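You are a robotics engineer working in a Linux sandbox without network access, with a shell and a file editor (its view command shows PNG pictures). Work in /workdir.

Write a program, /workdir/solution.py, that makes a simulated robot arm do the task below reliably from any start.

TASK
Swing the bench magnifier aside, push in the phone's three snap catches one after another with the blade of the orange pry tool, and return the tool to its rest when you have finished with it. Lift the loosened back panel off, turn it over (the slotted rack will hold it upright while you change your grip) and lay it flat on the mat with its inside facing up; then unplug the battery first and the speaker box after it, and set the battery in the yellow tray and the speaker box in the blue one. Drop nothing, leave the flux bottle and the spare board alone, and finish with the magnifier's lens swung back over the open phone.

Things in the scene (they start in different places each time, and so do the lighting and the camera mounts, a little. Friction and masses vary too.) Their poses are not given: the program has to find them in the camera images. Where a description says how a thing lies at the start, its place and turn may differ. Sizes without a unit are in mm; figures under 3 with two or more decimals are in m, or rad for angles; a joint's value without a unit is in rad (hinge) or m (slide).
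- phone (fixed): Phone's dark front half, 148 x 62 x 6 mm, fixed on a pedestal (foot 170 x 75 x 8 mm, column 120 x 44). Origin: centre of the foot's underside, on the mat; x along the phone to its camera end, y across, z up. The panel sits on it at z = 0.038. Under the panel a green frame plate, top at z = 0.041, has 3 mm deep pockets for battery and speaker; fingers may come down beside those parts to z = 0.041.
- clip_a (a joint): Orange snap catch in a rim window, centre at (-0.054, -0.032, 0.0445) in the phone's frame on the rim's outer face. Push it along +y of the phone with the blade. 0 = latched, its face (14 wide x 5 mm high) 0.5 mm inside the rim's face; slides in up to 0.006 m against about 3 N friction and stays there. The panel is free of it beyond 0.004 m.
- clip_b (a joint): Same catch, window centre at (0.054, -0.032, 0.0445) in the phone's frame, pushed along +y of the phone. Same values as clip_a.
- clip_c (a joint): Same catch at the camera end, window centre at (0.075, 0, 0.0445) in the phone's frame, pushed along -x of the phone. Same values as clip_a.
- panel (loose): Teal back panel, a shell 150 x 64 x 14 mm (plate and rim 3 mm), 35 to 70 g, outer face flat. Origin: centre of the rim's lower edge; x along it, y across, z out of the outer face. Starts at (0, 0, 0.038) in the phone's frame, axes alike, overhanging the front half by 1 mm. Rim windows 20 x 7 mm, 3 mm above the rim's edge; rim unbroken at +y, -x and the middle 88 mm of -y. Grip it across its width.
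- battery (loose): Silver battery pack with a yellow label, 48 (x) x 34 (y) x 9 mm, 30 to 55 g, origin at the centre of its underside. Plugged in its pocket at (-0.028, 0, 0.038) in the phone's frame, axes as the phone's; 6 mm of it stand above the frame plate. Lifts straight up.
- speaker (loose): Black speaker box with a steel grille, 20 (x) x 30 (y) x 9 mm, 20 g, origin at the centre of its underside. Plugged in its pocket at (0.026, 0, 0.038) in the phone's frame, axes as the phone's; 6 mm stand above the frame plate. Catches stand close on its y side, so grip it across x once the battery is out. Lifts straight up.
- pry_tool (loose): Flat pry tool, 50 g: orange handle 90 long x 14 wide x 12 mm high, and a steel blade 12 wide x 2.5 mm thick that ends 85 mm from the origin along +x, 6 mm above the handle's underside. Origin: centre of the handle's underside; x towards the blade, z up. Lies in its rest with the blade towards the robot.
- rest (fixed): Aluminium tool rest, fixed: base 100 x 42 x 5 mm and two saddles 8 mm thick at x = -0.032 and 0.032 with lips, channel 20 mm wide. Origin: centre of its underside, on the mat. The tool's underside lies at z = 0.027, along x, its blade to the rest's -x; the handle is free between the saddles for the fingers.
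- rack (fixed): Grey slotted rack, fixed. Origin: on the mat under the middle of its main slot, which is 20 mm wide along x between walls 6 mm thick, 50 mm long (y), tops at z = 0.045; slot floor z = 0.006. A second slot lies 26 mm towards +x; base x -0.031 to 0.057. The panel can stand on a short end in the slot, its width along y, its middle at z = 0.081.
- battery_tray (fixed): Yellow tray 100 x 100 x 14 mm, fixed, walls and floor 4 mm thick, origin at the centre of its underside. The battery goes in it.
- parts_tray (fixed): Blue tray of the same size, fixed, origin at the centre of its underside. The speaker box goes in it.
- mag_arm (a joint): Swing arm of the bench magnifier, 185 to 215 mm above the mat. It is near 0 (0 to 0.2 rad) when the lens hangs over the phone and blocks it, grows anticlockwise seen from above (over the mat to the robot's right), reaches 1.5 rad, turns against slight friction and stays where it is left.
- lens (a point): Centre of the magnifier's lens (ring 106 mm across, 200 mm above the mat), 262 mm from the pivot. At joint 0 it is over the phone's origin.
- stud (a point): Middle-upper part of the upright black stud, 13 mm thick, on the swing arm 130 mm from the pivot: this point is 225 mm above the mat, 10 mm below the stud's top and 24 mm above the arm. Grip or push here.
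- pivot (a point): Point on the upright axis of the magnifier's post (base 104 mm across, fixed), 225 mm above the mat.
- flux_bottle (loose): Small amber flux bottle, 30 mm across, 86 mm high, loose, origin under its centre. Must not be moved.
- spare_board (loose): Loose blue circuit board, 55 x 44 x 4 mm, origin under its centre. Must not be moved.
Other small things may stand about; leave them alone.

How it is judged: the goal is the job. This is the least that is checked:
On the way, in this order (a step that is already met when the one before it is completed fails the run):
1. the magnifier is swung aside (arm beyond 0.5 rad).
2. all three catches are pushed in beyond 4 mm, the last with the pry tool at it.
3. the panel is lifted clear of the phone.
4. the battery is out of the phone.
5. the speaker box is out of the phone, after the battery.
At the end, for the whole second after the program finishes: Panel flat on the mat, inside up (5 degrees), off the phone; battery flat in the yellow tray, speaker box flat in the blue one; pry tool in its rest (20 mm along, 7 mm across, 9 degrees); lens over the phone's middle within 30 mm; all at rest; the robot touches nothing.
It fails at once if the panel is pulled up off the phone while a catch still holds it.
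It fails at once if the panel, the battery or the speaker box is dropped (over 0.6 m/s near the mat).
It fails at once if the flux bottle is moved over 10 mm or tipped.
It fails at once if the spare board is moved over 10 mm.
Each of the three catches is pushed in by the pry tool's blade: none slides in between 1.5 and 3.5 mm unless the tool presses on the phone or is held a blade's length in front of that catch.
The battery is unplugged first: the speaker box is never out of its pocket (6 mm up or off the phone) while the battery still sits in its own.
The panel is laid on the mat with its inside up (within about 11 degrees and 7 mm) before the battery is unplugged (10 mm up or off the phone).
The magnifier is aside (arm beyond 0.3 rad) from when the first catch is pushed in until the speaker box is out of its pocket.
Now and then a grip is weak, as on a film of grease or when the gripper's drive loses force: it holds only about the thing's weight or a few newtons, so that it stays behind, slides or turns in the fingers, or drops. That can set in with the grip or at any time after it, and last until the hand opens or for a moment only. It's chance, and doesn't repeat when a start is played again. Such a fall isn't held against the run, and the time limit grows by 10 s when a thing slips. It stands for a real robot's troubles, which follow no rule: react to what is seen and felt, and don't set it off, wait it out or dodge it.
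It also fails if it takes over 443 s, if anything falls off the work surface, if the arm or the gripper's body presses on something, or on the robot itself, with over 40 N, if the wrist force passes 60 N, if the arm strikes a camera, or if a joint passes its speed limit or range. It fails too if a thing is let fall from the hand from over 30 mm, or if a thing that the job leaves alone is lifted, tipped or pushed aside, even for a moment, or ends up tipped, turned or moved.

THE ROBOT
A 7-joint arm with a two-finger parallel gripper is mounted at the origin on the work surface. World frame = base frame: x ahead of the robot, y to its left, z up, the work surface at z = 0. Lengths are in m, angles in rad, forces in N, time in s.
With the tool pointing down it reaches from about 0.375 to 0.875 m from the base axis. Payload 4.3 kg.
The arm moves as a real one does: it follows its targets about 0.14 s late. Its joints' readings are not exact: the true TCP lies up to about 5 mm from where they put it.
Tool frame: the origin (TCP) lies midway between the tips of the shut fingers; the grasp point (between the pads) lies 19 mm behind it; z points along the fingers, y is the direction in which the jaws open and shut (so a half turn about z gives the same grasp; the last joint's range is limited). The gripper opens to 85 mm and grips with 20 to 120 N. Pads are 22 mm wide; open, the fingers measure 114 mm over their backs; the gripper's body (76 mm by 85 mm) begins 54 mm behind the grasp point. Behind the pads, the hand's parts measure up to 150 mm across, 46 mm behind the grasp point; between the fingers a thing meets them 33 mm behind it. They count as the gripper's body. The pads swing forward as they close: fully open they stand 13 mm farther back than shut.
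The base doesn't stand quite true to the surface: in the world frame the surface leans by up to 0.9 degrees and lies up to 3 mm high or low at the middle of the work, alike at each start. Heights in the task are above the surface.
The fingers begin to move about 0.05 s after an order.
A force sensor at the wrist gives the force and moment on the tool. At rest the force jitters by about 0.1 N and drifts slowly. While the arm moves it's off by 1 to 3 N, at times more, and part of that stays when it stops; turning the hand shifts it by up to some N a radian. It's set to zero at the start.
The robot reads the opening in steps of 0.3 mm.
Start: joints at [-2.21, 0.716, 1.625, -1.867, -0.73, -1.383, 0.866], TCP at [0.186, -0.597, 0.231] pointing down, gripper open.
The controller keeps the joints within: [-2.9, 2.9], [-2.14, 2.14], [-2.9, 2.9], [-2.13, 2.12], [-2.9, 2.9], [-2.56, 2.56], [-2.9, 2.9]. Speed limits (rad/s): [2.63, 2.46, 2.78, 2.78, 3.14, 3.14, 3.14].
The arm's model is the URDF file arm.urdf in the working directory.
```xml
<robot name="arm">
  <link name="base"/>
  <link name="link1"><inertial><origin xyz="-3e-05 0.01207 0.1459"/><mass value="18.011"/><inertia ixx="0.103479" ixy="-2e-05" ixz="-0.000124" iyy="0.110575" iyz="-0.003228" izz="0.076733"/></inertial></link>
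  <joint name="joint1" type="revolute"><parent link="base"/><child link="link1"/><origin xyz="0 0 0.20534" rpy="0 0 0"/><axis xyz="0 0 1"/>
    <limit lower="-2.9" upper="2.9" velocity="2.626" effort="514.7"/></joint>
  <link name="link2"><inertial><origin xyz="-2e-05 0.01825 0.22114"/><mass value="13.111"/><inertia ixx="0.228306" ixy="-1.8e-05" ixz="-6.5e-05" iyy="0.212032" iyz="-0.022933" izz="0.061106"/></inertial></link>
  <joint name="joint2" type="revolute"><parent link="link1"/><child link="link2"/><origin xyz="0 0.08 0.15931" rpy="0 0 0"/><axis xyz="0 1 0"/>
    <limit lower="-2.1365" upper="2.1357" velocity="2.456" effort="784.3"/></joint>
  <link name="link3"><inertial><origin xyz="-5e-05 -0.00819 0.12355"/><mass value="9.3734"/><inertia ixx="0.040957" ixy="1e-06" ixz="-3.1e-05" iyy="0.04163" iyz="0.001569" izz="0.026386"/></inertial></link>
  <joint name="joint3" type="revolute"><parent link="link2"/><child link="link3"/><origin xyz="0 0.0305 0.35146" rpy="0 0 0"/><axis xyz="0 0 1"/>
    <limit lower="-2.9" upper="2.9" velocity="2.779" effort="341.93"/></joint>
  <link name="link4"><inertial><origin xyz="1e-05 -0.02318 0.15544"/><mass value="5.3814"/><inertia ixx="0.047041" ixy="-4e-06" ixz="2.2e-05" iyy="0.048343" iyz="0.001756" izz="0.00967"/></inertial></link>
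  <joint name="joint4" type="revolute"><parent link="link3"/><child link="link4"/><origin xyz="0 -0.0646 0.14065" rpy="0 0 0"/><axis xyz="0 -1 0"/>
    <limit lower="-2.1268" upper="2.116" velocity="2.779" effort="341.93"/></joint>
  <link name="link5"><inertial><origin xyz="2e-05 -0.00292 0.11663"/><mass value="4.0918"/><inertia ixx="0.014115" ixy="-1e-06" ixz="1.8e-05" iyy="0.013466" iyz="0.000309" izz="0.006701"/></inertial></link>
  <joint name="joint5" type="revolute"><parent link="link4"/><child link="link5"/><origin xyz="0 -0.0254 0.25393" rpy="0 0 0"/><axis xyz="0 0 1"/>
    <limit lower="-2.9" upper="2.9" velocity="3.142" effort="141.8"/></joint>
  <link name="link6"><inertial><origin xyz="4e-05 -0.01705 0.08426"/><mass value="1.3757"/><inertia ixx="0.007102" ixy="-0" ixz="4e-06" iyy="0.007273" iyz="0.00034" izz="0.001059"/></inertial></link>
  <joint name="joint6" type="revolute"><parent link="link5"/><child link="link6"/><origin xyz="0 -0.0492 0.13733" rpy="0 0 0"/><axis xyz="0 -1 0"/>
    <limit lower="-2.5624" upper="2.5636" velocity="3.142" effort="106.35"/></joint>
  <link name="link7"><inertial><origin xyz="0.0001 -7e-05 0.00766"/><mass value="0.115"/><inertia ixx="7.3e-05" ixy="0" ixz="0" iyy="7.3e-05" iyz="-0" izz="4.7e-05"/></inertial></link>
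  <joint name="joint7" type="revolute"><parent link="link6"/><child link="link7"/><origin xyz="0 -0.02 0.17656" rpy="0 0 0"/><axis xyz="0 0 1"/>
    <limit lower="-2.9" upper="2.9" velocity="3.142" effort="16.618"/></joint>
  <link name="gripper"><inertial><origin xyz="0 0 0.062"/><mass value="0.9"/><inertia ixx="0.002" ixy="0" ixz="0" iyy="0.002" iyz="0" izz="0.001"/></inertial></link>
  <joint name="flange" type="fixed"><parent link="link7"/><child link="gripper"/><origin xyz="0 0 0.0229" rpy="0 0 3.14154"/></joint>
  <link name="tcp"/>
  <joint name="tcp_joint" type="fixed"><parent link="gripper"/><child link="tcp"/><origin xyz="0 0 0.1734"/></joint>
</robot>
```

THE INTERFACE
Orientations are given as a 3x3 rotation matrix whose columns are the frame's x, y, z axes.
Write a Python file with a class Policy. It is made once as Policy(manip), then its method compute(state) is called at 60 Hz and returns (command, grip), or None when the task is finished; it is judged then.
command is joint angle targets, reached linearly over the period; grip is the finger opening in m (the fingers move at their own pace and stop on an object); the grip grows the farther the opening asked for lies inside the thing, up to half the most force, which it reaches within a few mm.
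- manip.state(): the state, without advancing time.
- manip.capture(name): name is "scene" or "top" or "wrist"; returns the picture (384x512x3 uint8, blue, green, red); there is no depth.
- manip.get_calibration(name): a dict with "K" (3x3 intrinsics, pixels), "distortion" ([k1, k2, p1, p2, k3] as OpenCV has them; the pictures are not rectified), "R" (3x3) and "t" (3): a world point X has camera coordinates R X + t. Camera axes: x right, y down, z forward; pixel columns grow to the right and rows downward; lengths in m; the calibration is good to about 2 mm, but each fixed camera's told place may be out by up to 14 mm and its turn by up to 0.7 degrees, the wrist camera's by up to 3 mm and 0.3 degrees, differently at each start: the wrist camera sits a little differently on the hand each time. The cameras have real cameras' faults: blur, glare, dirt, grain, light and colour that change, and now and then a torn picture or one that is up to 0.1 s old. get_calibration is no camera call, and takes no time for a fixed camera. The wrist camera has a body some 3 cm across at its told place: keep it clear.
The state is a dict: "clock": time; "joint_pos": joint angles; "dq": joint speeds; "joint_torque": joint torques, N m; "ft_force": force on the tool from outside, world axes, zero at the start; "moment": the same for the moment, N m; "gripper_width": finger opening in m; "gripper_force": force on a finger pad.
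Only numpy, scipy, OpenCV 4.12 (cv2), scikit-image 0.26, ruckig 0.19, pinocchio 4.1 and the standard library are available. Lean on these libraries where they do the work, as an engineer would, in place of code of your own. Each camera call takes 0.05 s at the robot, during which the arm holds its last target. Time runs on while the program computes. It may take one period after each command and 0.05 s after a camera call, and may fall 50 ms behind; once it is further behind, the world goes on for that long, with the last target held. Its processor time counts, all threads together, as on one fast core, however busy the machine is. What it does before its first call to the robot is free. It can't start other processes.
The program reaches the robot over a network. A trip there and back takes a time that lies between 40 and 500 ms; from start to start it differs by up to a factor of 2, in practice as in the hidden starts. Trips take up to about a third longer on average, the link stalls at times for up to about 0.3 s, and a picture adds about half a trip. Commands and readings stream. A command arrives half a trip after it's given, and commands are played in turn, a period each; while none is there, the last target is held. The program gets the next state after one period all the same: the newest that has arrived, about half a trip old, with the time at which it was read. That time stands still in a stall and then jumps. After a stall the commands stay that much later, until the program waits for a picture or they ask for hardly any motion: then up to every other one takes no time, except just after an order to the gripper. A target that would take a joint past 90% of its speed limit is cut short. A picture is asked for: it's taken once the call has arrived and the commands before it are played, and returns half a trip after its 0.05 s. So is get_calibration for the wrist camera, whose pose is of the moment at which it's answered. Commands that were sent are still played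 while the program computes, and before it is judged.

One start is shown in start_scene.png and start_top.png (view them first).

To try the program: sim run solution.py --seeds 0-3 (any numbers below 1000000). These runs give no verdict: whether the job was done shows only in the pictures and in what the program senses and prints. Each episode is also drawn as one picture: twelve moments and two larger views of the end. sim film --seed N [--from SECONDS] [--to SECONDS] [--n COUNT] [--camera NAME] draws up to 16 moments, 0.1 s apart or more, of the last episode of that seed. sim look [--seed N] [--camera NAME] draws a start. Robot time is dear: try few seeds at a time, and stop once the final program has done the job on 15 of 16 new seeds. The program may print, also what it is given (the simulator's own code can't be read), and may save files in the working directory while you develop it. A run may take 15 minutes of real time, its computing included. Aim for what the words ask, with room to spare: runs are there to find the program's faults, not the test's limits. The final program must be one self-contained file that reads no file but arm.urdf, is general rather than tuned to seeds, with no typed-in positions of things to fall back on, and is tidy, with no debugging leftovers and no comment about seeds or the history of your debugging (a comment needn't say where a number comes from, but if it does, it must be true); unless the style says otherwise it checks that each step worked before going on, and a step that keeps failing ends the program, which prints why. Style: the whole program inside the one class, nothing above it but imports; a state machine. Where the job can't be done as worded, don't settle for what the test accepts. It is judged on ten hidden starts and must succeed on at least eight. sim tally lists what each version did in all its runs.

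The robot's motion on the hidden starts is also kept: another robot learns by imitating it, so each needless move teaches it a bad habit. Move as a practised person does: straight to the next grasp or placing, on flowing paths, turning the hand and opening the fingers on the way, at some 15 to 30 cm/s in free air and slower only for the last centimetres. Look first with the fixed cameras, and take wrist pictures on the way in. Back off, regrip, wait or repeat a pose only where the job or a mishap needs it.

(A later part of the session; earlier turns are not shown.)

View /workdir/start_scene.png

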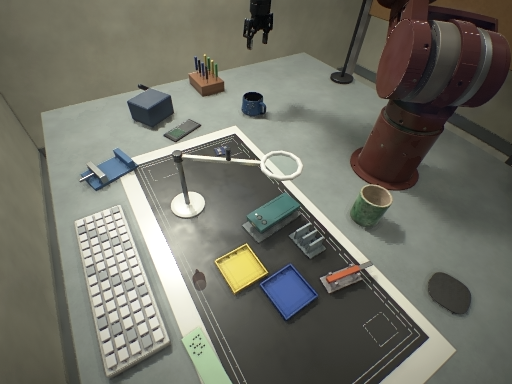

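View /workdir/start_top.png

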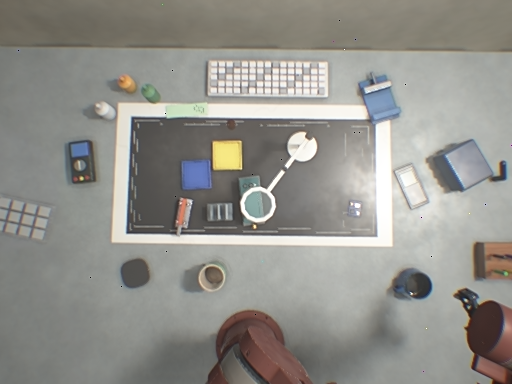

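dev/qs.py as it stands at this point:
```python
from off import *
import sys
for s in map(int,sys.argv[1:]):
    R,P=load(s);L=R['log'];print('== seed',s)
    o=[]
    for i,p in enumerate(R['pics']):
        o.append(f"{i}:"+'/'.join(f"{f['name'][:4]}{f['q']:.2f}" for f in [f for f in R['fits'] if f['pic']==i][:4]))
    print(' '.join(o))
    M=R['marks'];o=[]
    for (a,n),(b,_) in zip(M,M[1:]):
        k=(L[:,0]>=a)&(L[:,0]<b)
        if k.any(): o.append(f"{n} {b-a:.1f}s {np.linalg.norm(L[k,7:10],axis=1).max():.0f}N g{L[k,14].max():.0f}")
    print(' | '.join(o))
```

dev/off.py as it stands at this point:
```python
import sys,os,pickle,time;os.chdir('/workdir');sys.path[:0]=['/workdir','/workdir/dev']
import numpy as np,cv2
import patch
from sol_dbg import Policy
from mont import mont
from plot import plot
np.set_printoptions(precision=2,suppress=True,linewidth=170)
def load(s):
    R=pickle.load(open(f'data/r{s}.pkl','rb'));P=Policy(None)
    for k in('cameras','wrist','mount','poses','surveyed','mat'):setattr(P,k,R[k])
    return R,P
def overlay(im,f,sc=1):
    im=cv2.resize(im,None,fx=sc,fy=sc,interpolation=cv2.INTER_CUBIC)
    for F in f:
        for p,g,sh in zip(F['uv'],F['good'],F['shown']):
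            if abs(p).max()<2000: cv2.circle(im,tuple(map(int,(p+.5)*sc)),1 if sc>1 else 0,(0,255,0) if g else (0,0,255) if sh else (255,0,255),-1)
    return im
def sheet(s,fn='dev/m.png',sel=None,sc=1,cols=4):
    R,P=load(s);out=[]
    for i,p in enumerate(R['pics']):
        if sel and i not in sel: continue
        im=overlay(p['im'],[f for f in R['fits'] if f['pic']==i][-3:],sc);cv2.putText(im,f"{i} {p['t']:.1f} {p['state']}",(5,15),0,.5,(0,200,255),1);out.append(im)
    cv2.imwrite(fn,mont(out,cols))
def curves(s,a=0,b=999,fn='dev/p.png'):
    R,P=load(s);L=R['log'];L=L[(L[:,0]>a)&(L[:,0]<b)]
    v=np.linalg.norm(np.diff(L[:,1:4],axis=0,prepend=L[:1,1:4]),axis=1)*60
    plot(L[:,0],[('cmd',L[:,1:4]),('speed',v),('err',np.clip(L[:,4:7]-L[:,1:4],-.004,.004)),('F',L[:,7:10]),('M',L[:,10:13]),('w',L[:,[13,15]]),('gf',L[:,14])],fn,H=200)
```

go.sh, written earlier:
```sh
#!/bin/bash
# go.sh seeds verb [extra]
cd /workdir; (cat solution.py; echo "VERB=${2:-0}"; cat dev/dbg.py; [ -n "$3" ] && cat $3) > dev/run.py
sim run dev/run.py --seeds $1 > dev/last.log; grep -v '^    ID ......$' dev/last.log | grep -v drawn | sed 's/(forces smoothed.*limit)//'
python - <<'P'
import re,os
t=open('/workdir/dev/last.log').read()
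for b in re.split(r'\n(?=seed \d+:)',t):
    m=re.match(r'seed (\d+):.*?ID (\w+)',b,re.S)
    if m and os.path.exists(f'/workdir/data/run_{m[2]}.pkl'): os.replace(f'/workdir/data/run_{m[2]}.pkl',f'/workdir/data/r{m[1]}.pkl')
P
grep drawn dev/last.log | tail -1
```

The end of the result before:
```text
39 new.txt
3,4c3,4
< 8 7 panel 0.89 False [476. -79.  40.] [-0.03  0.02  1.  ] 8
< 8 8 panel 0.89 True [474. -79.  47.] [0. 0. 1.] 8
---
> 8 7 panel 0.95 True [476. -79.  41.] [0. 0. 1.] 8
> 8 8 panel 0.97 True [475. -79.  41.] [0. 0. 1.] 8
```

```bash
cd /workdir; awk 'length>120{print NR": "length}' solution.py; md5sum solution.py; sim run solution.py --seeds 210-215
```

```text
ed6f76d4d45f77d38fe56b700c6026be  solution.py
seed 210: ran (73.07 s, 1.24 s of it while the program computed)
  peaks (forces smoothed over 0.04 s; joint_speed as a share of its limit): {'wrist_N': 15.74, 'joint_speed': 0.6}
seed 211: ran (108.23 s, 1.36 s of it while the program computed)
  peaks (forces smoothed over 0.04 s; joint_speed as a share of its limit): {'wrist_N': 26.24, 'joint_speed': 0.6}
  printed:
    22.8 s: catch 1 didn't go in
    26.2 s: the tool has shifted 6 mm in the fingers
    29.2 s: the tool needs a fresh grip
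    38.6 s: catch 1 didn't go in
    44.2 s: the tool has shifted 4 mm in the fingers
    45.2 s: the tool needs a fresh grip
seed 212: ran (49.81 s, 1.2 s of it while the program computed)
  peaks (forces smoothed over 0.04 s; joint_speed as a share of its limit): {'wrist_N': 13.08, 'joint_speed': 0.54}
  printed:
    40.4 s: the wrist camera doesn't find the rack
    42.2 s: the wrist camera doesn't find the rack
    44.2 s: the wrist camera doesn't find the rack
    46.2 s: the wrist camera doesn't find the rack
    Stopped in state sight_rack: the wrist camera doesn't find the rack, 5 times
seed 213: ran (78.77 s, 0.93 s of it while the program computed)
  peaks (forces smoothed over 0.04 s; joint_speed as a share of its limit): {'wrist_N': 22.77, 'joint_speed': 0.6}
seed 214: ran (82.56 s, 0.84 s of it while the program computed)
  peaks (forces smoothed over 0.04 s; joint_speed as a share of its limit): {'wrist_N': 21.74, 'joint_speed': 0.6}
seed 215: ran (110.59 s, 1.08 s of it while the program computed)
  peaks (forces smoothed over 0.04 s; joint_speed as a share of its limit): {'wrist_N': 26.27, 'joint_speed': 0.6}
  printed:
    22.3 s: catch 1 didn't go in
    28.7 s: the tool needs a fresh grip
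    37.6 s: catch 1 didn't go in
    41.1 s: the tool has shifted 5 mm in the fingers
    43.7 s: the tool needs a fresh grip
    66.3 s: the wrist camera doesn't find the rack
seed 210 drawn, picture: /workdir/pics/film_135_210.png
seed 211 drawn, picture: /workdir/pics/film_135_211.png
seed 212 drawn, picture: /workdir/pics/film_135_212.png
seed 213 drawn, picture: /workdir/pics/film_135_213.png
seed 214 drawn, picture: /workdir/pics/film_135_214.png
seed 215 drawn, picture: /workdir/pics/film_135_215.png
6 run
```

```bash
cd /workdir/dev; ./go.sh 211,212,215 0; python qs.py 211 212 215
```

View /workdir/pics/film_135_212.png

```text
seed 211: ran (84.7 s, 0.58 s of it while the program computed)
  peaks : {'wrist_N': 23.68, 'joint_speed': 0.6}
  printed:
    16.5 s: the grip on the tool slackened
    17.4 s: the tool slipped out of the fingers
    ID 8e7437 END done
seed 212: ran (49.24 s, 0.96 s of it while the program computed)
  peaks : {'wrist_N': 13.17, 'joint_speed': 0.54}
  printed:
    39.9 s: the wrist camera doesn't find the rack
    41.7 s: the wrist camera doesn't find the rack
    43.6 s: the wrist camera doesn't find the rack
    45.6 s: the wrist camera doesn't find the rack
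    Stopped in state sight_rack: the wrist camera doesn't find the rack, 5 times
    ID 12e5c5 END sight_rack
seed 215: ran (78.82 s, 0.69 s of it while the program computed)
  peaks : {'wrist_N': 26.52, 'joint_speed': 0.6}
  printed:
    ID 55c62a END done
3 run
seed 215 drawn, picture: /workdir/pics/film_138_215.png
== seed 211
0:hand0.94/hand0.94 1:magn0.83/phon0.62 2:magn0.86 3:tool0.56 4:tool0.95/tool0.91/tool1.00/tool0.92 5:phon1.00/bott0.98/tool0.96/tool0.90 6:tool0.57 7:rack0.88 8:pane0.93/pane0.94/pane0.94 9:stan0.95 10:pane0.94 11:yell0.87 12:blue0.86 13:magn0.87 14:magn0.83
swing_aside 10.2s 7N g3 | take_tool 6.0s 9N g10 | sight_phone 1.2s 19N g26 | recover 0.7s 2N g0 | search 2.2s 3N g0 | take_tool 2.3s 8N g10 | sight_phone 3.1s 27N g26 | push_catch 4.0s 7N g25 | push_catch 4.3s 16N g25 | push_catch 4.8s 12N g25 | return_tool 3.9s 16N g25 | sight_rack 2.2s 3N g0 | take_panel 2.4s 7N g5 | rack_panel 6.2s 15N g26 | regrip_panel 2.8s 3N g10 | lay_panel 4.0s 5N g18 | take_part 3.5s 13N g9 | tray_part 3.4s 24N g20 | take_part 3.0s 6N g12 | tray_part 3.6s 10N g19 | swing_back 8.0s 4N g1 | withdraw 1.2s 2N g0
== seed 212
0:hand0.94/hand0.94 1:magn0.82/phon0.53 2:magn0.81 3:tool0.99 4:phon1.00/bott0.00/tool0.92/tool0.97 5:tool0.95 6:rack0.00 7:rack0.03 8:rack0.06 9:rack0.07 10:rack0.15
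swing_aside 10.3s 5N g1 | take_tool 5.9s 4N g6 | sight_phone 3.0s 11N g25 | push_catch 4.0s 6N g24 | push_catch 4.4s 14N g24 | push_catch 4.9s 14N g24 | return_tool 3.9s 12N g24
== seed 215
0:hand0.96/hand0.96 1:magn0.82/phon0.72 2:magn0.79 3:tool0.95 4:phon1.00/bott0.54/tool0.88/tool0.91 5:tool0.87 6:rack0.58 7:pane0.77/pane0.73/pane0.73 8:stan0.86 9:pane0.84 10:yell0.93 11:blue0.82 12:magn0.85 13:magn0.84
swing_aside 9.2s 10N g4 | take_tool 5.6s 4N g6 | sight_phone 2.8s 12N g25 | push_catch 3.9s 7N g24 | push_catch 4.3s 12N g24 | push_catch 4.8s 13N g24 | return_tool 3.6s 12N g24 | sight_rack 2.6s 3N g0 | take_panel 3.5s 6N g8 | rack_panel 6.3s 16N g24 | regrip_panel 2.6s 3N g4 | lay_panel 4.0s 5N g22 | take_part 4.0s 18N g11 | tray_part 3.8s 27N g19 | take_part 3.3s 5N g10 | tray_part 3.8s 9N g19 | swing_back 8.0s 5N g1 | withdraw 1.1s 1N g0
```

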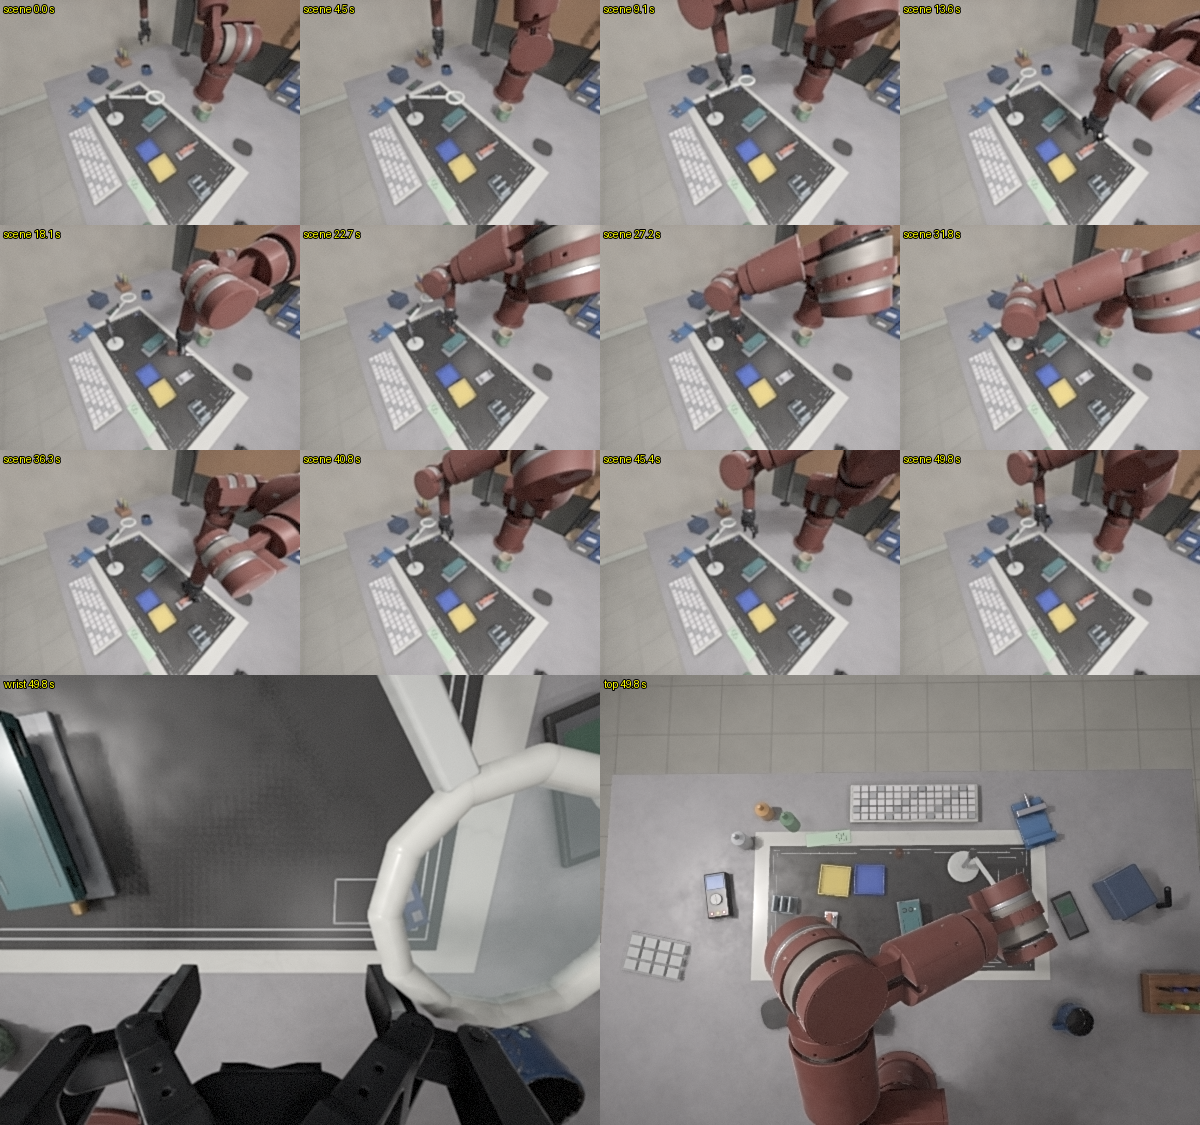

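```bash
cd /workdir/dev; cat > t15.py <<'EOF'
from off import *
import glob,re
ims=[]
for s in map(int,sys.argv[1:]):
    R,P=load(s);L=R['log'];M=R['marks']
    ph=R['poses']['phone'];ih=[p for p in R['pics'] if p['held']=='tool' and p['state']=='sight_phone']
    k=0
    for (t,n),(t2,_) in zip(M,M[1:]):
        if n!='push_catch':continue
        x,y,d=P.CATCHES[min(k,2)];k+=1
        W=ph@P.frame(x,y,P.CATCH_HEIGHT,d);u=W[:3,0];v=W[:3,1]
        seg=L[(L[:,0]>t2-2.2)&(L[:,0]<t2+.6)]
        i=np.argmax(seg[:,4:7]@u);dep=(seg[:,4:7]-seg[i,4:7])@u*1e3
        F=seg[:,7:10]-seg[np.argmax(dep[:i]>-9),7:10]
        idx=[np.argmax(dep[:i+1]>a) for a in(-8,-7,-6,-5,-4,-3,-2,-1)]
        print(s,k,W[:2,3],'F',(-F[idx]@u).round(1),'Fz',F[idx,2].round(1),'Fy',(F[idx]@v)[[3,6]].round(1),'dz',((seg[idx,6]-seg[idx,3])*1e3)[[0,3,6]].round(1))
EOF
python t15.py 211 215 212 206 134 118 0 1 2 3 4 5 6 7 18 101 116 119 124 126 129 143
python - <<'EOF'
from off import *
R,P=load(212)
print({k:(v[:2,3],round(np.degrees(P.yaw(v)))) for k,v in R['surveyed'].items()})
cv2.imwrite('dev/m.png',np.hstack([cv2.resize(im,None,fx=2,fy=2,interpolation=cv2.INTER_CUBIC) for n,im in R['fixed'][:2]]))
EOF
```

View /workdir/dev/m.png

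```text
211 1 [ 0.47 -0.04] F [-0.   0.1  3.   3.2  3.   2.8  2.6  2.9] Fz [ 0.2  0.5  0.6 -0.1  0.6  1.1  1.   0.7] Fy [-0.2 -0.1] dz [0.7 0.5 0.2]
211 2 [ 0.57 -0.03] F [-0.8 -0.6  2.5  2.2  2.4  2.3  2.1  2.4] Fz [0.4 0.1 0.6 0.2 0.4 0.6 0.5 0.7] Fy [0.2 0.3] dz [ 0.4 -0.3 -0.5]
211 3 [0.59 0.  ] F [-0.4 -0.1  3.2  3.4  3.   3.2  2.6  2.9] Fz [ 0.2 -0.3 -1.1 -1.2 -0.6 -0.9 -0.5 -0.5] Fy [0.8 0.2] dz [-0.3  0.1  0.1]
215 1 [ 0.44 -0.18] F [-0.2  0.1  3.   3.   3.4  3.1  3.1  3.1] Fz [ 0.4 -0.1  0.6 -0.3  0.2  0.2 -0.2 -0.5] Fy [-0.5  0.5] dz [ 0.2 -0.4 -0.7]
215 2 [ 0.54 -0.16] F [-0.  -0.1  3.5  3.1  3.4  3.4  3.   3.3] Fz [ 0.2  0.1  0.  -0.3  0.7  0.5  0.2  0.5] Fy [-0.5  0.3] dz [ 0.8  0.3 -0.3]
215 3 [ 0.56 -0.13] F [0.3 0.5 3.1 3.5 3.4 3.6 3.6 3.7] Fz [-0.1  0.6 -0.2 -0.5 -0.3 -0.6 -0.4 -0.3] Fy [0.1 0. ] dz [-0.3 -0.1 -0.1]
212 1 [ 0.47 -0.08] F [0.3 0.3 3.7 3.6 3.3 3.2 3.1 3.2] Fz [ 0.3  0.3  0.6  0.9  0.4 -0.2 -0.1  0.2] Fy [0.9 0.4] dz [ 0.4  0.2 -0.1]
212 2 [ 0.57 -0.06] F [0.5 0.3 3.7 3.4 3.5 3.6 3.3 3.7] Fz [-0.4 -0.6 -0.   0.5 -0.1  0.1 -0.1  0. ] Fy [0.2 0.5] dz [ 0.6 -0.1 -0.4]
212 3 [ 0.59 -0.03] F [0.1 0.  3.4 3.2 3.1 3.3 2.8 3. ] Fz [ 0.1 -0.1 -0.4 -0.1  0.1  0.1  0.1 -0.3] Fy [1.1 0.8] dz [-1.1 -0.  -0.2]
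206 1 [ 0.44 -0.15] F [0.4 0.9 3.5 3.5 3.2 3.5 3.7 3.5] Fz [-0.1  0.3 -0.1  0.1 -0.1  0.2  0.5  0.4] Fy [-0.9 -0.6] dz [ 0.2 -0.1 -0.4]
206 2 [ 0.54 -0.16] F [ 0.3 -0.4  3.2  3.3  3.1  2.8  3.1  3.2] Fz [0.3 0.2 0.3 0.6 0.1 0.2 0.  0.4] Fy [0.1 0.6] dz [ 0.1 -0.1 -0.4]
206 3 [ 0.57 -0.13] F [-0.  -0.1  3.3  3.5  2.9  3.   2.9  3.2] Fz [-0.3  0.3 -0.5 -0.8 -1.  -1.2 -0.9 -0.7] Fy [-0.1  0.1] dz [-0.5 -0.3 -0.2]
134 1 [ 0.5  -0.07] F [-0.   0.   2.9  2.8  2.9  3.3  3.4  3.3] Fz [ 0.7  0.5  0.3  0.3  1.   0.9  0.3 -0.5] Fy [-0.9 -0.4] dz [ 0.3 -0.1 -0.4]
134 2 [ 0.6  -0.06] F [0.1 0.5 3.6 4.  3.5 3.4 3.6 3.3] Fz [-0.2  0.2  0.6  0.1  0.8  0.3  0.1  0.3] Fy [-0.2  0.3] dz [-0.2 -0.  -0. ]
134 3 [ 0.62 -0.02] F [ 0.4 -0.   3.6  3.2  3.2  3.2  3.2  3. ] Fz [ 0.1  0.4 -0.3 -0.6 -0.6 -0.6 -0.2 -0.2] Fy [0.4 0.5] dz [-0.8 -0.1 -0.1]
118 1 [ 0.44 -0.13] F [-0.3 -0.8  2.7  2.8  2.8  2.8  3.2  2.8] Fz [-0.2 -0.4 -0.5 -0.3 -0.5 -0.6 -0.  -0.3] Fy [-0.2  0.4] dz [0.4 0.4 0.2]
118 2 [ 0.55 -0.14] F [-0.2  0.1  3.   3.2  3.3  3.2  3.4  3.7] Fz [0.2 0.1 0.5 0.6 0.7 0.9 0.6 0.6] Fy [0.9 1.3] dz [ 0.2  0.  -0.4]
118 3 [ 0.57 -0.12] F [0.5 0.1 3.3 3.4 3.6 3.1 3.5 3.5] Fz [-0.1  0.2 -0.7 -1.  -0.9 -0.7 -0.5 -0.5] Fy [0.4 0.3] dz [-0.8 -0.  -0.1]
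0 1 [ 0.44 -0.02] F [-0.   0.1  3.2  3.2  3.5  3.3  3.   3.3] Fz [ 0.1  0.2  0.3  0.2 -0.2 -0.1 -0.4  0.2] Fy [-0.  -1.1] dz [0.  0.1 0.1]
0 2 [ 0.54 -0.04] F [-0.5 -0.1  2.8  2.6  2.7  3.2  2.8  2.6] Fz [ 0.2 -0.4 -0.7 -0.1 -0.1  0.   0.1 -0.3] Fy [0.4 0.7] dz [-0.   0.1  0.2]
0 3 [ 0.57 -0.02] F [0.1 0.5 3.6 3.4 3.2 3.3 3.2 3.1] Fz [-0.  -0.  -0.  -0.2 -0.3 -0.2 -0.6 -0.4] Fy [0.7 0.6] dz [0.  0.1 0. ]
1 1 [ 0.44 -0.15] F [-0.2 -0.1  3.3  2.8  3.2  2.8  2.7  3.1] Fz [-0.1  0.   0.  -0.3 -0.9 -0.9 -0.8 -0.6] Fy [0.5 0.1] dz [-0.2  0.1  0.1]
1 2 [ 0.55 -0.13] F [-0.1 -0.1  2.7  2.8  3.1  3.2  2.6  2.9] Fz [ 0.2  0.2  0.1  0.2 -0.  -0.1 -0.2 -0.3] Fy [0.9 0.6] dz [0.1 0.2 0.1]
1 3 [ 0.56 -0.09] F [-0.1 -0.3  3.   3.4  3.5  3.5  3.2  3.4] Fz [-0.1 -0.3  0.1  0.2  0.2  0.6  0.1  0.2] Fy [-0.1  0.2] dz [-0.1  0.2  0.1]
2 1 [ 0.43 -0.12] F [-0.4 -0.   2.9  3.2  3.2  3.3  3.5  3.5] Fz [-0.2 -0.4 -0.1  0.1 -0.  -0.7 -0.3  0. ] Fy [-1.1 -1. ] dz [-0.1 -0.2 -0. ]
2 2 [ 0.53 -0.14] F [-0.6 -0.   2.9  3.   3.2  2.8  3.1  3.1] Fz [ 0.1 -0.5 -0.5 -0.1  0.3  0.3  0.1  0.4] Fy [-0.3 -0.5] dz [-0.1 -0.1 -0. ]
2 3 [ 0.56 -0.11] F [-0.2  0.3  3.4  2.9  3.2  3.   3.1  3.2] Fz [ 0.4  0.1  0.3 -0.2  0.1  0.3  0.3  0.3] Fy [-0.1 -0.3] dz [0.  0.3 0.2]
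{'yellow tray': (array([0.67, 0.22]), -10), 'blue tray': (array([0.67, 0.1 ]), -10), 'magnifier': (array([ 0.71, -0.21]), 143), 'phone': (array([ 0.51, -0.04]), 5), 'tool': (array([0.51, 0.24]), 175), 'bottle': (array([ 0.75, -0.  ]), 0), 'rack': (array([ 0.49, -0.27]), 129), 'board': (array([ 0.41, -0.39]), 0), 'rest': (array([0.51, 0.24]), 175)}
Traceback (most recent call last):
  File "/workdir/dev/t15.py", line 14, in <module>
    F=seg[:,7:10]-seg[np.argmax(dep[:i]>-9),7:10]
                      ~~~~~~~~~^^^^^^^^^^^^
ValueError: attempt to get argmax of an empty sequence
```

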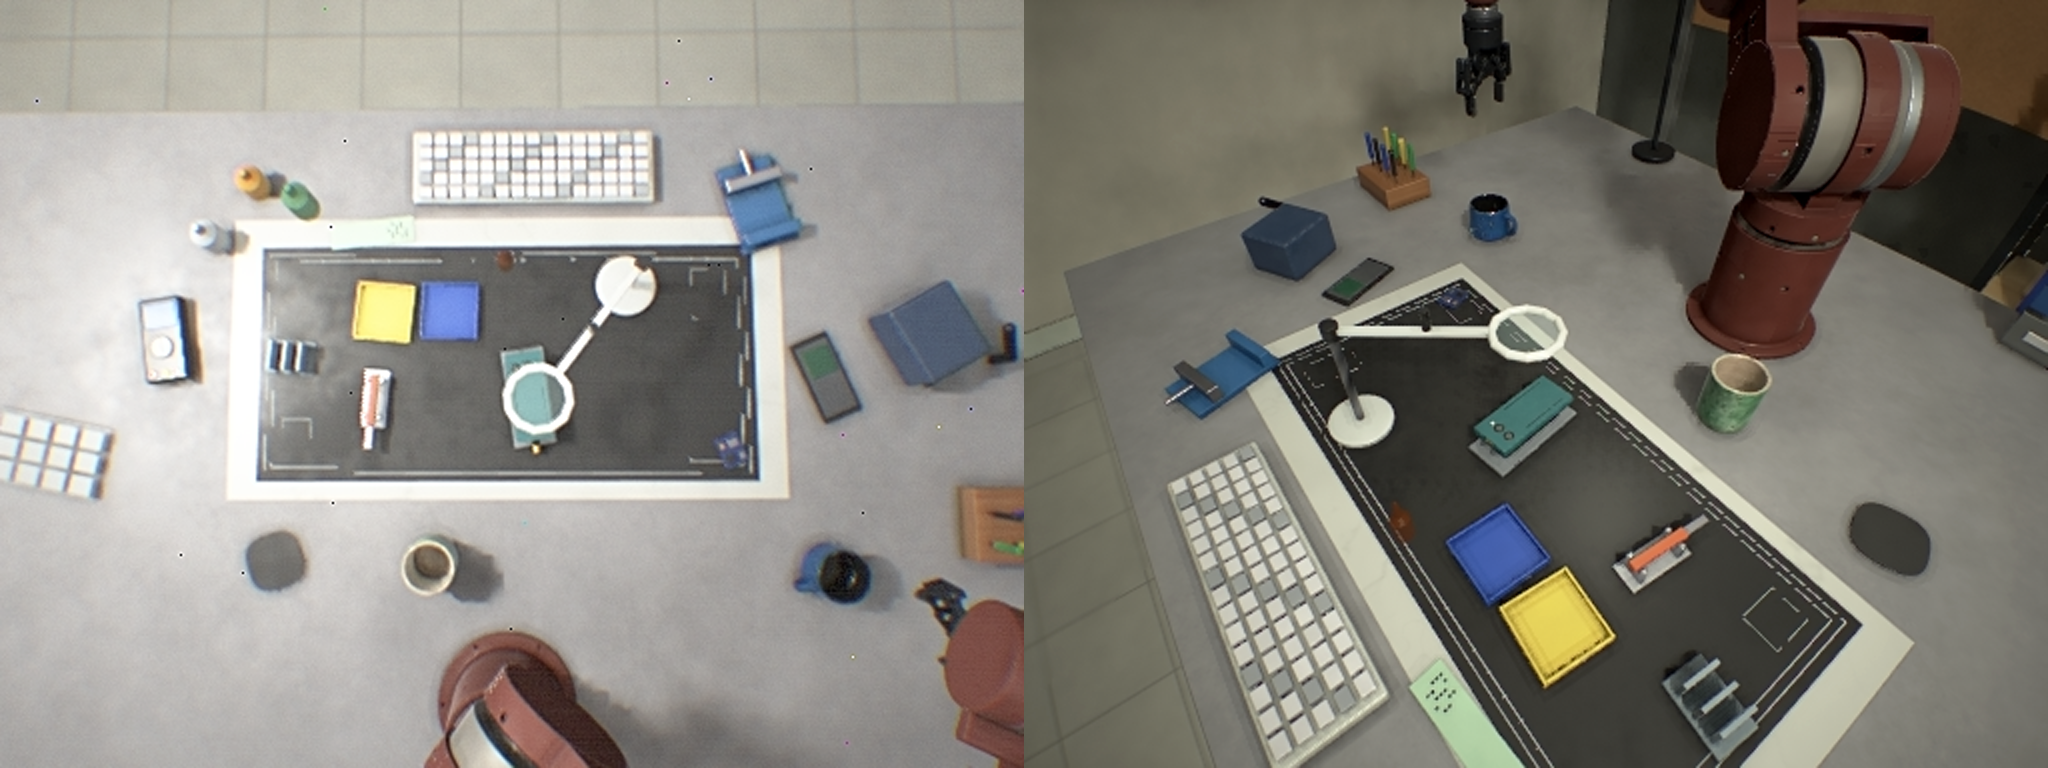

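```bash
cd /workdir/dev; export OMP_NUM_THREADS=1; cat t6.py; cat mkinj.py; cat > t16.py <<'EOF'
from off import *
import glob,re
for s in sorted(int(re.findall(r'r(\d+)\.pkl',f)[0]) for f in glob.glob('data/r[0-9]*.pkl')):
    R,P=load(s)
    for i,p in enumerate(R['pics']):
        v=P.make_view(p['im'],p['hand'],p['opening']);P.poses=dict(p['poses']);shape=P.shapes['tool']
        if p['held']=='tool':
            v={**v,'open':np.full_like(v['open'],255)};E=v['hand']@p['in_hand'];o=[]
            for d in(0,.006):
                e=E@P.frame(d);_,ag=P.fit(shape,e,v,P.GRIPPED,own=True)
                T,_=P.fit(shape,e,v,P.SLIPPED,own=True);T,ql=P.fit(shape,T,v,P.SLIPPED,prior=e,own=True)
                st=P.sweep(shape,v,[e],e[:3,:1].T,.03,.001)[0];U,qs=P.fit(shape,st,v,P.GRIPPED,own=True)
                f=lambda T:(P.apply(np.linalg.inv(E)@T,[.085,0,.006])-[.085,0,.006])[[0,2]]*1e3
                o+=[f'| ag {ag:.2f} loc {ql:.2f}',f(T).round(1),f'slid {qs:.2f}',f(U).round(1)]
            print('H',s,i,*o)
        elif p['state']=='return_tool':
            E=p['poses']['tool'];o=[]
            for d in(0,.006,-.006):
                e=E@P.frame(d)
                T,q=P.fit(shape,P.sweep(shape,v,[e],np.eye(3)[:2],.004)[0],v,P.LEVEL)
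                o+=[f'| {q:.2f}',((np.linalg.inv(E)@T)[:2,3]*1e3).round(1)]
            T,q=P.fit(shape,P.sweep(shape,v,[e],np.eye(3)[:2],.014,.001)[0],v,P.LEVEL);o+=[f'|| {q:.2f}',((np.linalg.inv(E)@T)[:2,3]*1e3).round(1)]
            print('C',s,i,*o)
EOF
python t16.py | sort -s -k1,1
```

```text
from off import *
out={};ims=[];T0=time.process_time()
for s in list(range(24))+list(range(100,148)):
    P=Policy(None)
    d=pickle.load(open(f'data/s{s}.pkl','rb'));P.cameras={c:d[c+'_cal'] for c in('top','scene')};pic={c:d[c][0] for c in P.cameras}
    ok=P.find_layout(pic);p=P.poses;out[s]=dict(poses=p,mat=P.mat,cameras=P.cameras,q=d['state']['joint_pos'])
    print(s,ok,np.round(P.answers),'phone yaw',round(np.degrees(P.yaw(p['phone']))),p['board'][:2,3],p['rack'][:2,3])
    im=pic['top'].copy()
    for k,T in p.items():
        if k in('panel','battery','speaker','rest'):continue
        u=P.project(P.cameras['top'],P.apply(T,[[0,0,0],[.05,0,0]])).astype(int);cv2.line(im,tuple(u[0]),tuple(u[1]),(0,0,255),1);cv2.putText(im,k[:3],tuple(u[0]),0,.35,(0,255,0))
    im=im[100:280,100:420].copy();cv2.putText(im,str(s),(2,12),0,.5,(255,0,255))
    if s>=100: ims.append(im)
print((time.process_time()-T0)/72)
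pickle.dump(out,open('dev/L72.pkl','wb'));cv2.imwrite('dev/m.png',mont(ims,6))
import sys,pickle,hashlib,numpy as np
plans=eval(sys.argv[1]);D={}
for s,p in plans.items():
    D[hashlib.md5(np.array(pickle.load(open(f'/workdir/data/s{s}.pkl','rb'))['top_cal']['t']).tobytes()).hexdigest()[:6]]=p
open('/workdir/dev/inj.py','w').write(f'''
PLANS={D!r}
_Q=Policy
class Policy(_Q):
    plan=None;until=-1;tick=0
    def tamper(s,r):
        s.tick+=1
        if s.plan is None: s.plan=list(PLANS[hashlib.md5(np.array(s.cameras['top']['t']).tobytes()).hexdigest()[:6]])
        if getattr(s,'sn',None)!=s.state_name: s.sn=s.state_name;s.t0=s.tick;s.save()
        if s.plan and s.held==s.plan[0][0] and s.state_name==s.plan[0][1] and (s.tick-s.t0)/60>=s.plan[0][2]:
            _,_,_,dur,s.extra=s.plan[0];s.until=s.tick+dur*60;print('INJECT',s.plan.pop(0),round(s.state['clock'],1),(s.at[:3]*1e3).round())
        if s.tick<s.until: return r[0],max(r[1],s.firm+s.extra)
        return r
''')
C 0 5 | 0.53 [-0.8  0.6] | 0.54 [-0.7  0.6] | 0.55 [-0.8  0.5] || 0.51 [-0.8  0.6]
C 1 5 | 0.95 [ 0.1 -0.8] | 0.95 [ 0.2 -0.8] | 0.95 [ 0.2 -0.8] || 0.95 [ 0.2 -0.8]
C 2 5 | 0.83 [ 0.8 -0.8] | 0.83 [ 0.8 -0.8] | 0.83 [ 0.8 -0.8] || 0.83 [ 0.8 -0.8]
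C 3 5 | 0.89 [ 0.2 -0.3] | 0.89 [ 0.2 -0.3] | 0.89 [ 0.2 -0.3] || 0.88 [ 0.2 -0.4]
C 4 5 | 0.79 [1.3 0.1] | 0.80 [1.3 0.1] | 0.81 [-1.9  0.1] || 0.80 [1.3 0.1]
C 5 5 | 0.80 [ 0.8 -0.6] | 0.82 [ 0.8 -0.6] | 0.82 [ 0.8 -0.6] || 0.81 [ 0.8 -0.6]
C 6 5 | 0.81 [-1.9 -0.9] | 0.74 [ 1.7 -0.9] | 0.81 [-2.  -0.9] || 0.81 [-1.9 -0.9]
C 7 5 | 0.89 [-0.9 -0. ] | 0.88 [-0.9 -0. ] | 0.88 [-0.9 -0. ] || 0.88 [-0.9 -0. ]
C 8 5 | 0.83 [-0.3  0.1] | 0.83 [-0.3  0.1] | 0.83 [-0.3  0.1] || 0.83 [-0.3  0.1]
C 9 8 | 0.84 [0.5 0.1] | 0.85 [0.5 0.1] | 0.84 [0.5 0.1] || 0.85 [0.5 0.1]
C 9 12 | 0.63 [-1.2  0.7] | 0.66 [-1.1  0.7] | 0.66 [-1.1  0.7] || 0.67 [-1.1  0.7]
C 9 14 | 0.88 [0.3 0.3] | 0.87 [0.3 0.3] | 0.88 [0.3 0.3] || 0.88 [0.3 0.3]
C 10 7 | 0.87 [ 0.8 -0.1] | 0.88 [ 0.8 -0.1] | 0.87 [ 0.8 -0.1] || 0.84 [ 0.8 -0.1]
C 13 7 | 0.88 [ 0.  -0.4] | 0.89 [ 0.  -0.4] | 0.89 [ 0.  -0.4] || 0.89 [ 0.1 -0.4]
C 13 9 | 0.92 [-0.2  0. ] | 0.91 [-0.2  0. ] | 0.91 [-0.2  0. ] || 0.91 [-0.2  0. ]
C 18 5 | 0.73 [ 0.5 -0.1] | 0.73 [ 0.5 -0.1] | 0.71 [ 0.5 -0.1] || 0.71 [ 0.5 -0.1]
C 101 5 | 0.86 [0.7 0.1] | 0.86 [0.7 0.1] | 0.86 [0.7 0.1] || 0.86 [0.7 0.1]
C 110 6 | 0.91 [1.1 0.2] | 0.91 [1.1 0.2] | 0.92 [1.1 0.2] || 0.90 [1.1 0.2]
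C 110 8 | 0.91 [-0.6  0.4] | 0.91 [-0.6  0.4] | 0.91 [-0.6  0.4] || 0.91 [-0.6  0.4]
C 116 5 | 0.90 [ 0.7 -0.2] | 0.89 [ 0.7 -0.2] | 0.90 [ 0.7 -0.2] || 0.90 [ 0.7 -0.2]
C 118 5 | 0.74 [-0.3 -0.2] | 0.74 [-0.3 -0.2] | 0.74 [-0.3 -0.2] || 0.74 [-0.3 -0.2]
C 119 5 | 0.83 [-1.1 -0. ] | 0.83 [-1. -0.] | 0.83 [-3.4 -0. ] || 0.82 [-1. -0.]
C 124 5 | 0.91 [0.1 0.4] | 0.91 [0.1 0.4] | 0.89 [0.1 0.5] || 0.90 [0.1 0.5]
C 126 5 | 0.71 [-0.8 -0.5] | 0.72 [-0.8 -0.5] | 0.72 [-0.8 -0.5] || 0.71 [-0.8 -0.5]
C 129 5 | 0.81 [ 0.5 -0. ] | 0.81 [ 0.5 -0. ] | 0.82 [ 0.4 -0. ] || 0.82 [ 0.4 -0. ]
C 134 8 | 0.75 [ 2.  -0.3] | 0.75 [ 2.  -0.4] | 0.75 [ 2.  -0.4] || 0.75 [ 2.  -0.4]
C 134 12 | 0.73 [0.4 0.2] | 0.72 [0.4 0.2] | 0.73 [0.4 0.2] || 0.72 [0.4 0.2]
C 134 14 | 0.63 [-0.4 -0.3] | 0.62 [-0.4 -0.3] | 0.62 [-0.4 -0.3] || 0.63 [-0.4 -0.3]
C 143 6 | 0.50 [-1.  -0.5] | 0.56 [-0.9 -0.8] | 0.50 [-1.  -0.5] || 0.55 [-0.8 -0.9]
C 206 5 | 0.85 [-0.3  0.1] | 0.86 [-0.2  0.1] | 0.86 [-0.4  0.1] || 0.86 [-0.4  0.1]
C 211 6 | 0.57 [ 0.6 -0.4] | 0.48 [1.  0.5] | 0.55 [-4.6 -0.3] || 0.57 [ 0.6 -0.4]
C 212 5 | 0.95 [ 0.1 -0.4] | 0.95 [ 0.1 -0.4] | 0.95 [ 0.1 -0.4] || 0.95 [ 0.1 -0.4]
C 215 5 | 0.87 [0.1 0.6] | 0.87 [0.1 0.6] | 0.87 [0.1 0.6] || 0.87 [0.1 0.6]
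H 0 4 | ag 0.95 loc 0.99 [-0.4 -2.5] slid 0.95 [-0.9 -0.1] | ag 0.81 loc 0.83 [3.9 0.8] slid 0.95 [-0.9 -0.1]
H 1 4 | ag 0.88 loc 0.95 [ 1.3 -2.1] slid 0.88 [ 0.1 -0.1] | ag 0.75 loc 0.95 [ 1.9 -2.2] slid 0.88 [ 0.1 -0.1]
H 2 4 | ag 0.81 loc 0.86 [2.3 0.6] slid 0.81 [-0.8 -0. ] | ag 0.76 loc 0.87 [2.8 0.3] slid 0.81 [-0.8 -0. ]
H 3 4 | ag 0.82 loc 0.87 [ 0.8 -2.2] slid 0.82 [ 0.3 -0. ] | ag 0.70 loc 0.88 [ 1.2 -2.3] slid 0.82 [ 0.3 -0. ]
H 4 4 | ag 0.82 loc 0.82 [-0.8 -0.1] slid 0.81 [-1.4  0.2] | ag 0.66 loc 0.65 [5.9 0.4] slid 0.82 [-0.9 -0. ]
H 5 4 | ag 0.91 loc 0.93 [ 0.7 -2. ] slid 0.91 [-0.  -0.2] | ag 0.78 loc 0.92 [ 2.1 -3.6] slid 0.91 [-0.  -0.2]
H 6 4 | ag 0.81 loc 0.82 [ 0.1 -0.6] slid 0.81 [0.1 0.1] | ag 0.60 loc 0.70 [5.4 0.8] slid 0.81 [0.1 0.1]
H 7 4 | ag 0.92 loc 0.98 [ 1.  -2.9] slid 0.93 [-0.9  0. ] | ag 0.81 loc 0.98 [ 1.5 -2.9] slid 0.93 [-0.9  0. ]
H 8 4 | ag 0.97 loc 0.98 [-0.6  0.6] slid 0.98 [-0.9  0.1] | ag 0.79 loc 0.90 [ 1.5 -2. ] slid 0.98 [-0.9  0.1]
H 9 5 | ag 0.88 loc 0.95 [ 2.7 -5. ] slid 0.88 [-0.1 -0.2] | ag 0.77 loc 0.95 [ 3.3 -5.3] slid 0.88 [-0.1 -0.2]
H 9 6 | ag 0.93 loc 0.96 [0.8 1.5] slid 0.93 [0.5 0.2] | ag 0.81 loc 0.97 [1.3 1.6] slid 0.93 [0.5 0.2]
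H 9 7 | ag 0.84 loc 0.85 [0.1 2.5] slid 0.84 [0.2 0.1] | ag 0.70 loc 0.85 [0.7 2.5] slid 0.74 [-0.6  0.2]
H 9 9 | ag 0.88 loc 0.95 [-0.2 -5. ] slid 0.96 [-3.  -0.2] | ag 0.76 loc 0.77 [4.8 0. ] slid 0.96 [-3.  -0.2]
H 9 10 | ag 0.97 loc 0.97 [0.8 1.2] slid 0.97 [0.4 0.1] | ag 0.81 loc 0.97 [1.2 1.1] slid 0.97 [0.4 0.1]
H 9 11 | ag 0.83 loc 0.88 [0.1 2. ] slid 0.83 [0.1 0.1] | ag 0.69 loc 0.86 [0.5 1.9] slid 0.83 [0.1 0.1]
H 9 13 | ag 0.86 loc 0.96 [ 1.1 -3.6] slid 0.91 [-1.  -0.2] | ag 0.78 loc 0.97 [ 1.6 -3.8] slid 0.91 [-1.  -0.2]
H 10 4 | ag 0.96 loc 0.99 [ 0.7 -1.9] slid 0.92 [-0.7  0.1] | ag 0.79 loc 0.98 [ 1.2 -2. ] slid 0.92 [-0.7  0.1]
H 13 4 | ag 0.81 loc 0.87 [-1.  -2.1] slid 0.81 [-8.   0.1] | ag 0.72 loc 0.87 [-0.6 -2.4] slid 0.81 [-8.   0.1]
H 13 5 | ag 0.88 loc 0.88 [ 0.8 -1.7] slid 0.81 [-2.8 -0. ] | ag 0.74 loc 0.87 [ 1.3 -2. ] slid 0.81 [-2.8 -0. ]
H 13 6 | ag 0.76 loc 0.85 [ 1.5 -4.1] slid 0.76 [ 0.3 -0.1] | ag 0.68 loc 0.85 [ 2.  -4.3] slid 0.76 [ 0.3 -0.1]
H 13 8 | ag 0.83 loc 0.92 [ 0.1 -2.6] slid 0.86 [-1.9 -0. ] | ag 0.75 loc 0.91 [ 1.4 -3.9] slid 0.86 [-0.8 -0.1]
H 18 4 | ag 0.94 loc 0.97 [ 0.5 -2.1] slid 0.94 [-1.  -0.1] | ag 0.77 loc 0.97 [ 1.  -2.2] slid 0.94 [-1.  -0.1]
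H 101 4 | ag 0.96 loc 0.96 [-0.5  0.3] slid 0.96 [-0.8  0.1] | ag 0.77 loc 0.96 [-0.1  0.3] slid 0.96 [-0.8  0.1]
H 110 4 | ag 0.84 loc 0.94 [-0.2 -8.6] slid 0.82 [-6.1 -0. ] | ag 0.69 loc 0.76 [ 2.6 -4.1] slid 0.82 [-6.1 -0. ]
H 110 5 | ag 0.88 loc 0.99 [-0.2 -8.9] slid 0.89 [-0.9 -0. ] | ag 0.75 loc 0.86 [ 2.2 -3.2] slid 0.89 [-0.9 -0. ]
H 110 7 | ag 0.89 loc 0.96 [-1.6  0.2] slid 0.96 [-1.7  0.1] | ag 0.75 loc 0.92 [ 4.  -7.9] slid 0.96 [-1.2 -0. ]
H 116 4 | ag 0.87 loc 0.94 [ 1.3 -1.9] slid 0.87 [ 0.1 -0.1] | ag 0.76 loc 0.94 [ 1.7 -2. ] slid 0.87 [ 0.1 -0.1]
H 118 4 | ag 0.95 loc 1.00 [ 0.5 -2.5] slid 0.92 [-0.9 -0.1] | ag 0.78 loc 0.99 [ 0.9 -2.6] slid 0.92 [-0.9 -0.1]
H 119 4 | ag 0.83 loc 0.86 [-0.7  0.5] slid 0.87 [-1.  0.] | ag 0.67 loc 0.71 [ 5.1 -0.9] slid 0.87 [-1.  0.]
H 124 4 | ag 0.88 loc 0.92 [-1.  -0.5] slid 0.92 [-1.1 -0.1] | ag 0.72 loc 0.83 [ 1.1 -3.2] slid 0.92 [-1.1 -0.1]
H 126 4 | ag 0.74 loc 0.85 [-1.4 -2.4] slid 0.84 [-1.8 -0.1] | ag 0.68 loc 0.71 [ 4.5 -1.6] slid 0.84 [-1.8 -0.1]
H 129 4 | ag 0.91 loc 0.91 [-0.7  0.7] slid 0.92 [-0.9  0.1] | ag 0.73 loc 0.75 [ 5.4 -0.1] slid 0.92 [-0.9  0.1]
H 134 9 | ag 0.81 loc 0.89 [-1.6  1.7] slid 0.86 [-1.2  0.1] | ag 0.80 loc 0.97 [ 3.9 -6.2] slid 0.90 [-1.6  0.1]
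H 134 10 | ag 0.86 loc 0.90 [-0.3  2.9] slid 0.86 [-0.1  0.1] | ag 0.75 loc 0.75 [6.3 0.7] slid 0.86 [-0.1  0.1]
H 134 11 | ag 0.76 loc 0.76 [0.2 1.1] slid 0.76 [0.2 0.1] | ag 0.61 loc 0.74 [ 2.1 -1.6] slid 0.76 [0.2 0.1]
H 134 13 | ag 0.79 loc 0.88 [-2.4  2.1] slid 0.83 [-1.9  0.1] | ag 0.70 loc 0.86 [ 3.8 -6.7] slid 0.83 [-1.9  0.1]
H 143 5 | ag 0.90 loc 0.99 [-2.2  1.8] slid 0.95 [-1.9  0.1] | ag 0.85 loc 0.97 [ 3.6 -6.4] slid 0.95 [-1.9  0.1]
H 206 4 | ag 0.91 loc 0.97 [ 1.1 -2.4] slid 0.90 [-0.8  0.1] | ag 0.80 loc 0.96 [ 1.5 -2.5] slid 0.90 [-0.8  0.1]
H 211 5 | ag 0.96 loc 0.90 [ 0.4 -1.3] slid 0.96 [ 0.2 -0.1] | ag 0.70 loc 0.88 [ 0.9 -1.5] slid 0.96 [ 0.2 -0.1]
H 212 4 | ag 0.92 loc 0.97 [ 1.  -2.2] slid 0.92 [ 0.1 -0.1] | ag 0.76 loc 0.96 [ 1.5 -2.2] slid 0.92 [ 0.1 -0.1]
H 215 4 | ag 0.88 loc 0.90 [ 1.3 -1.3] slid 0.88 [0.3 0.1] | ag 0.77 loc 0.95 [ 1.7 -1.3] slid 0.88 [0.3 0.1]
```

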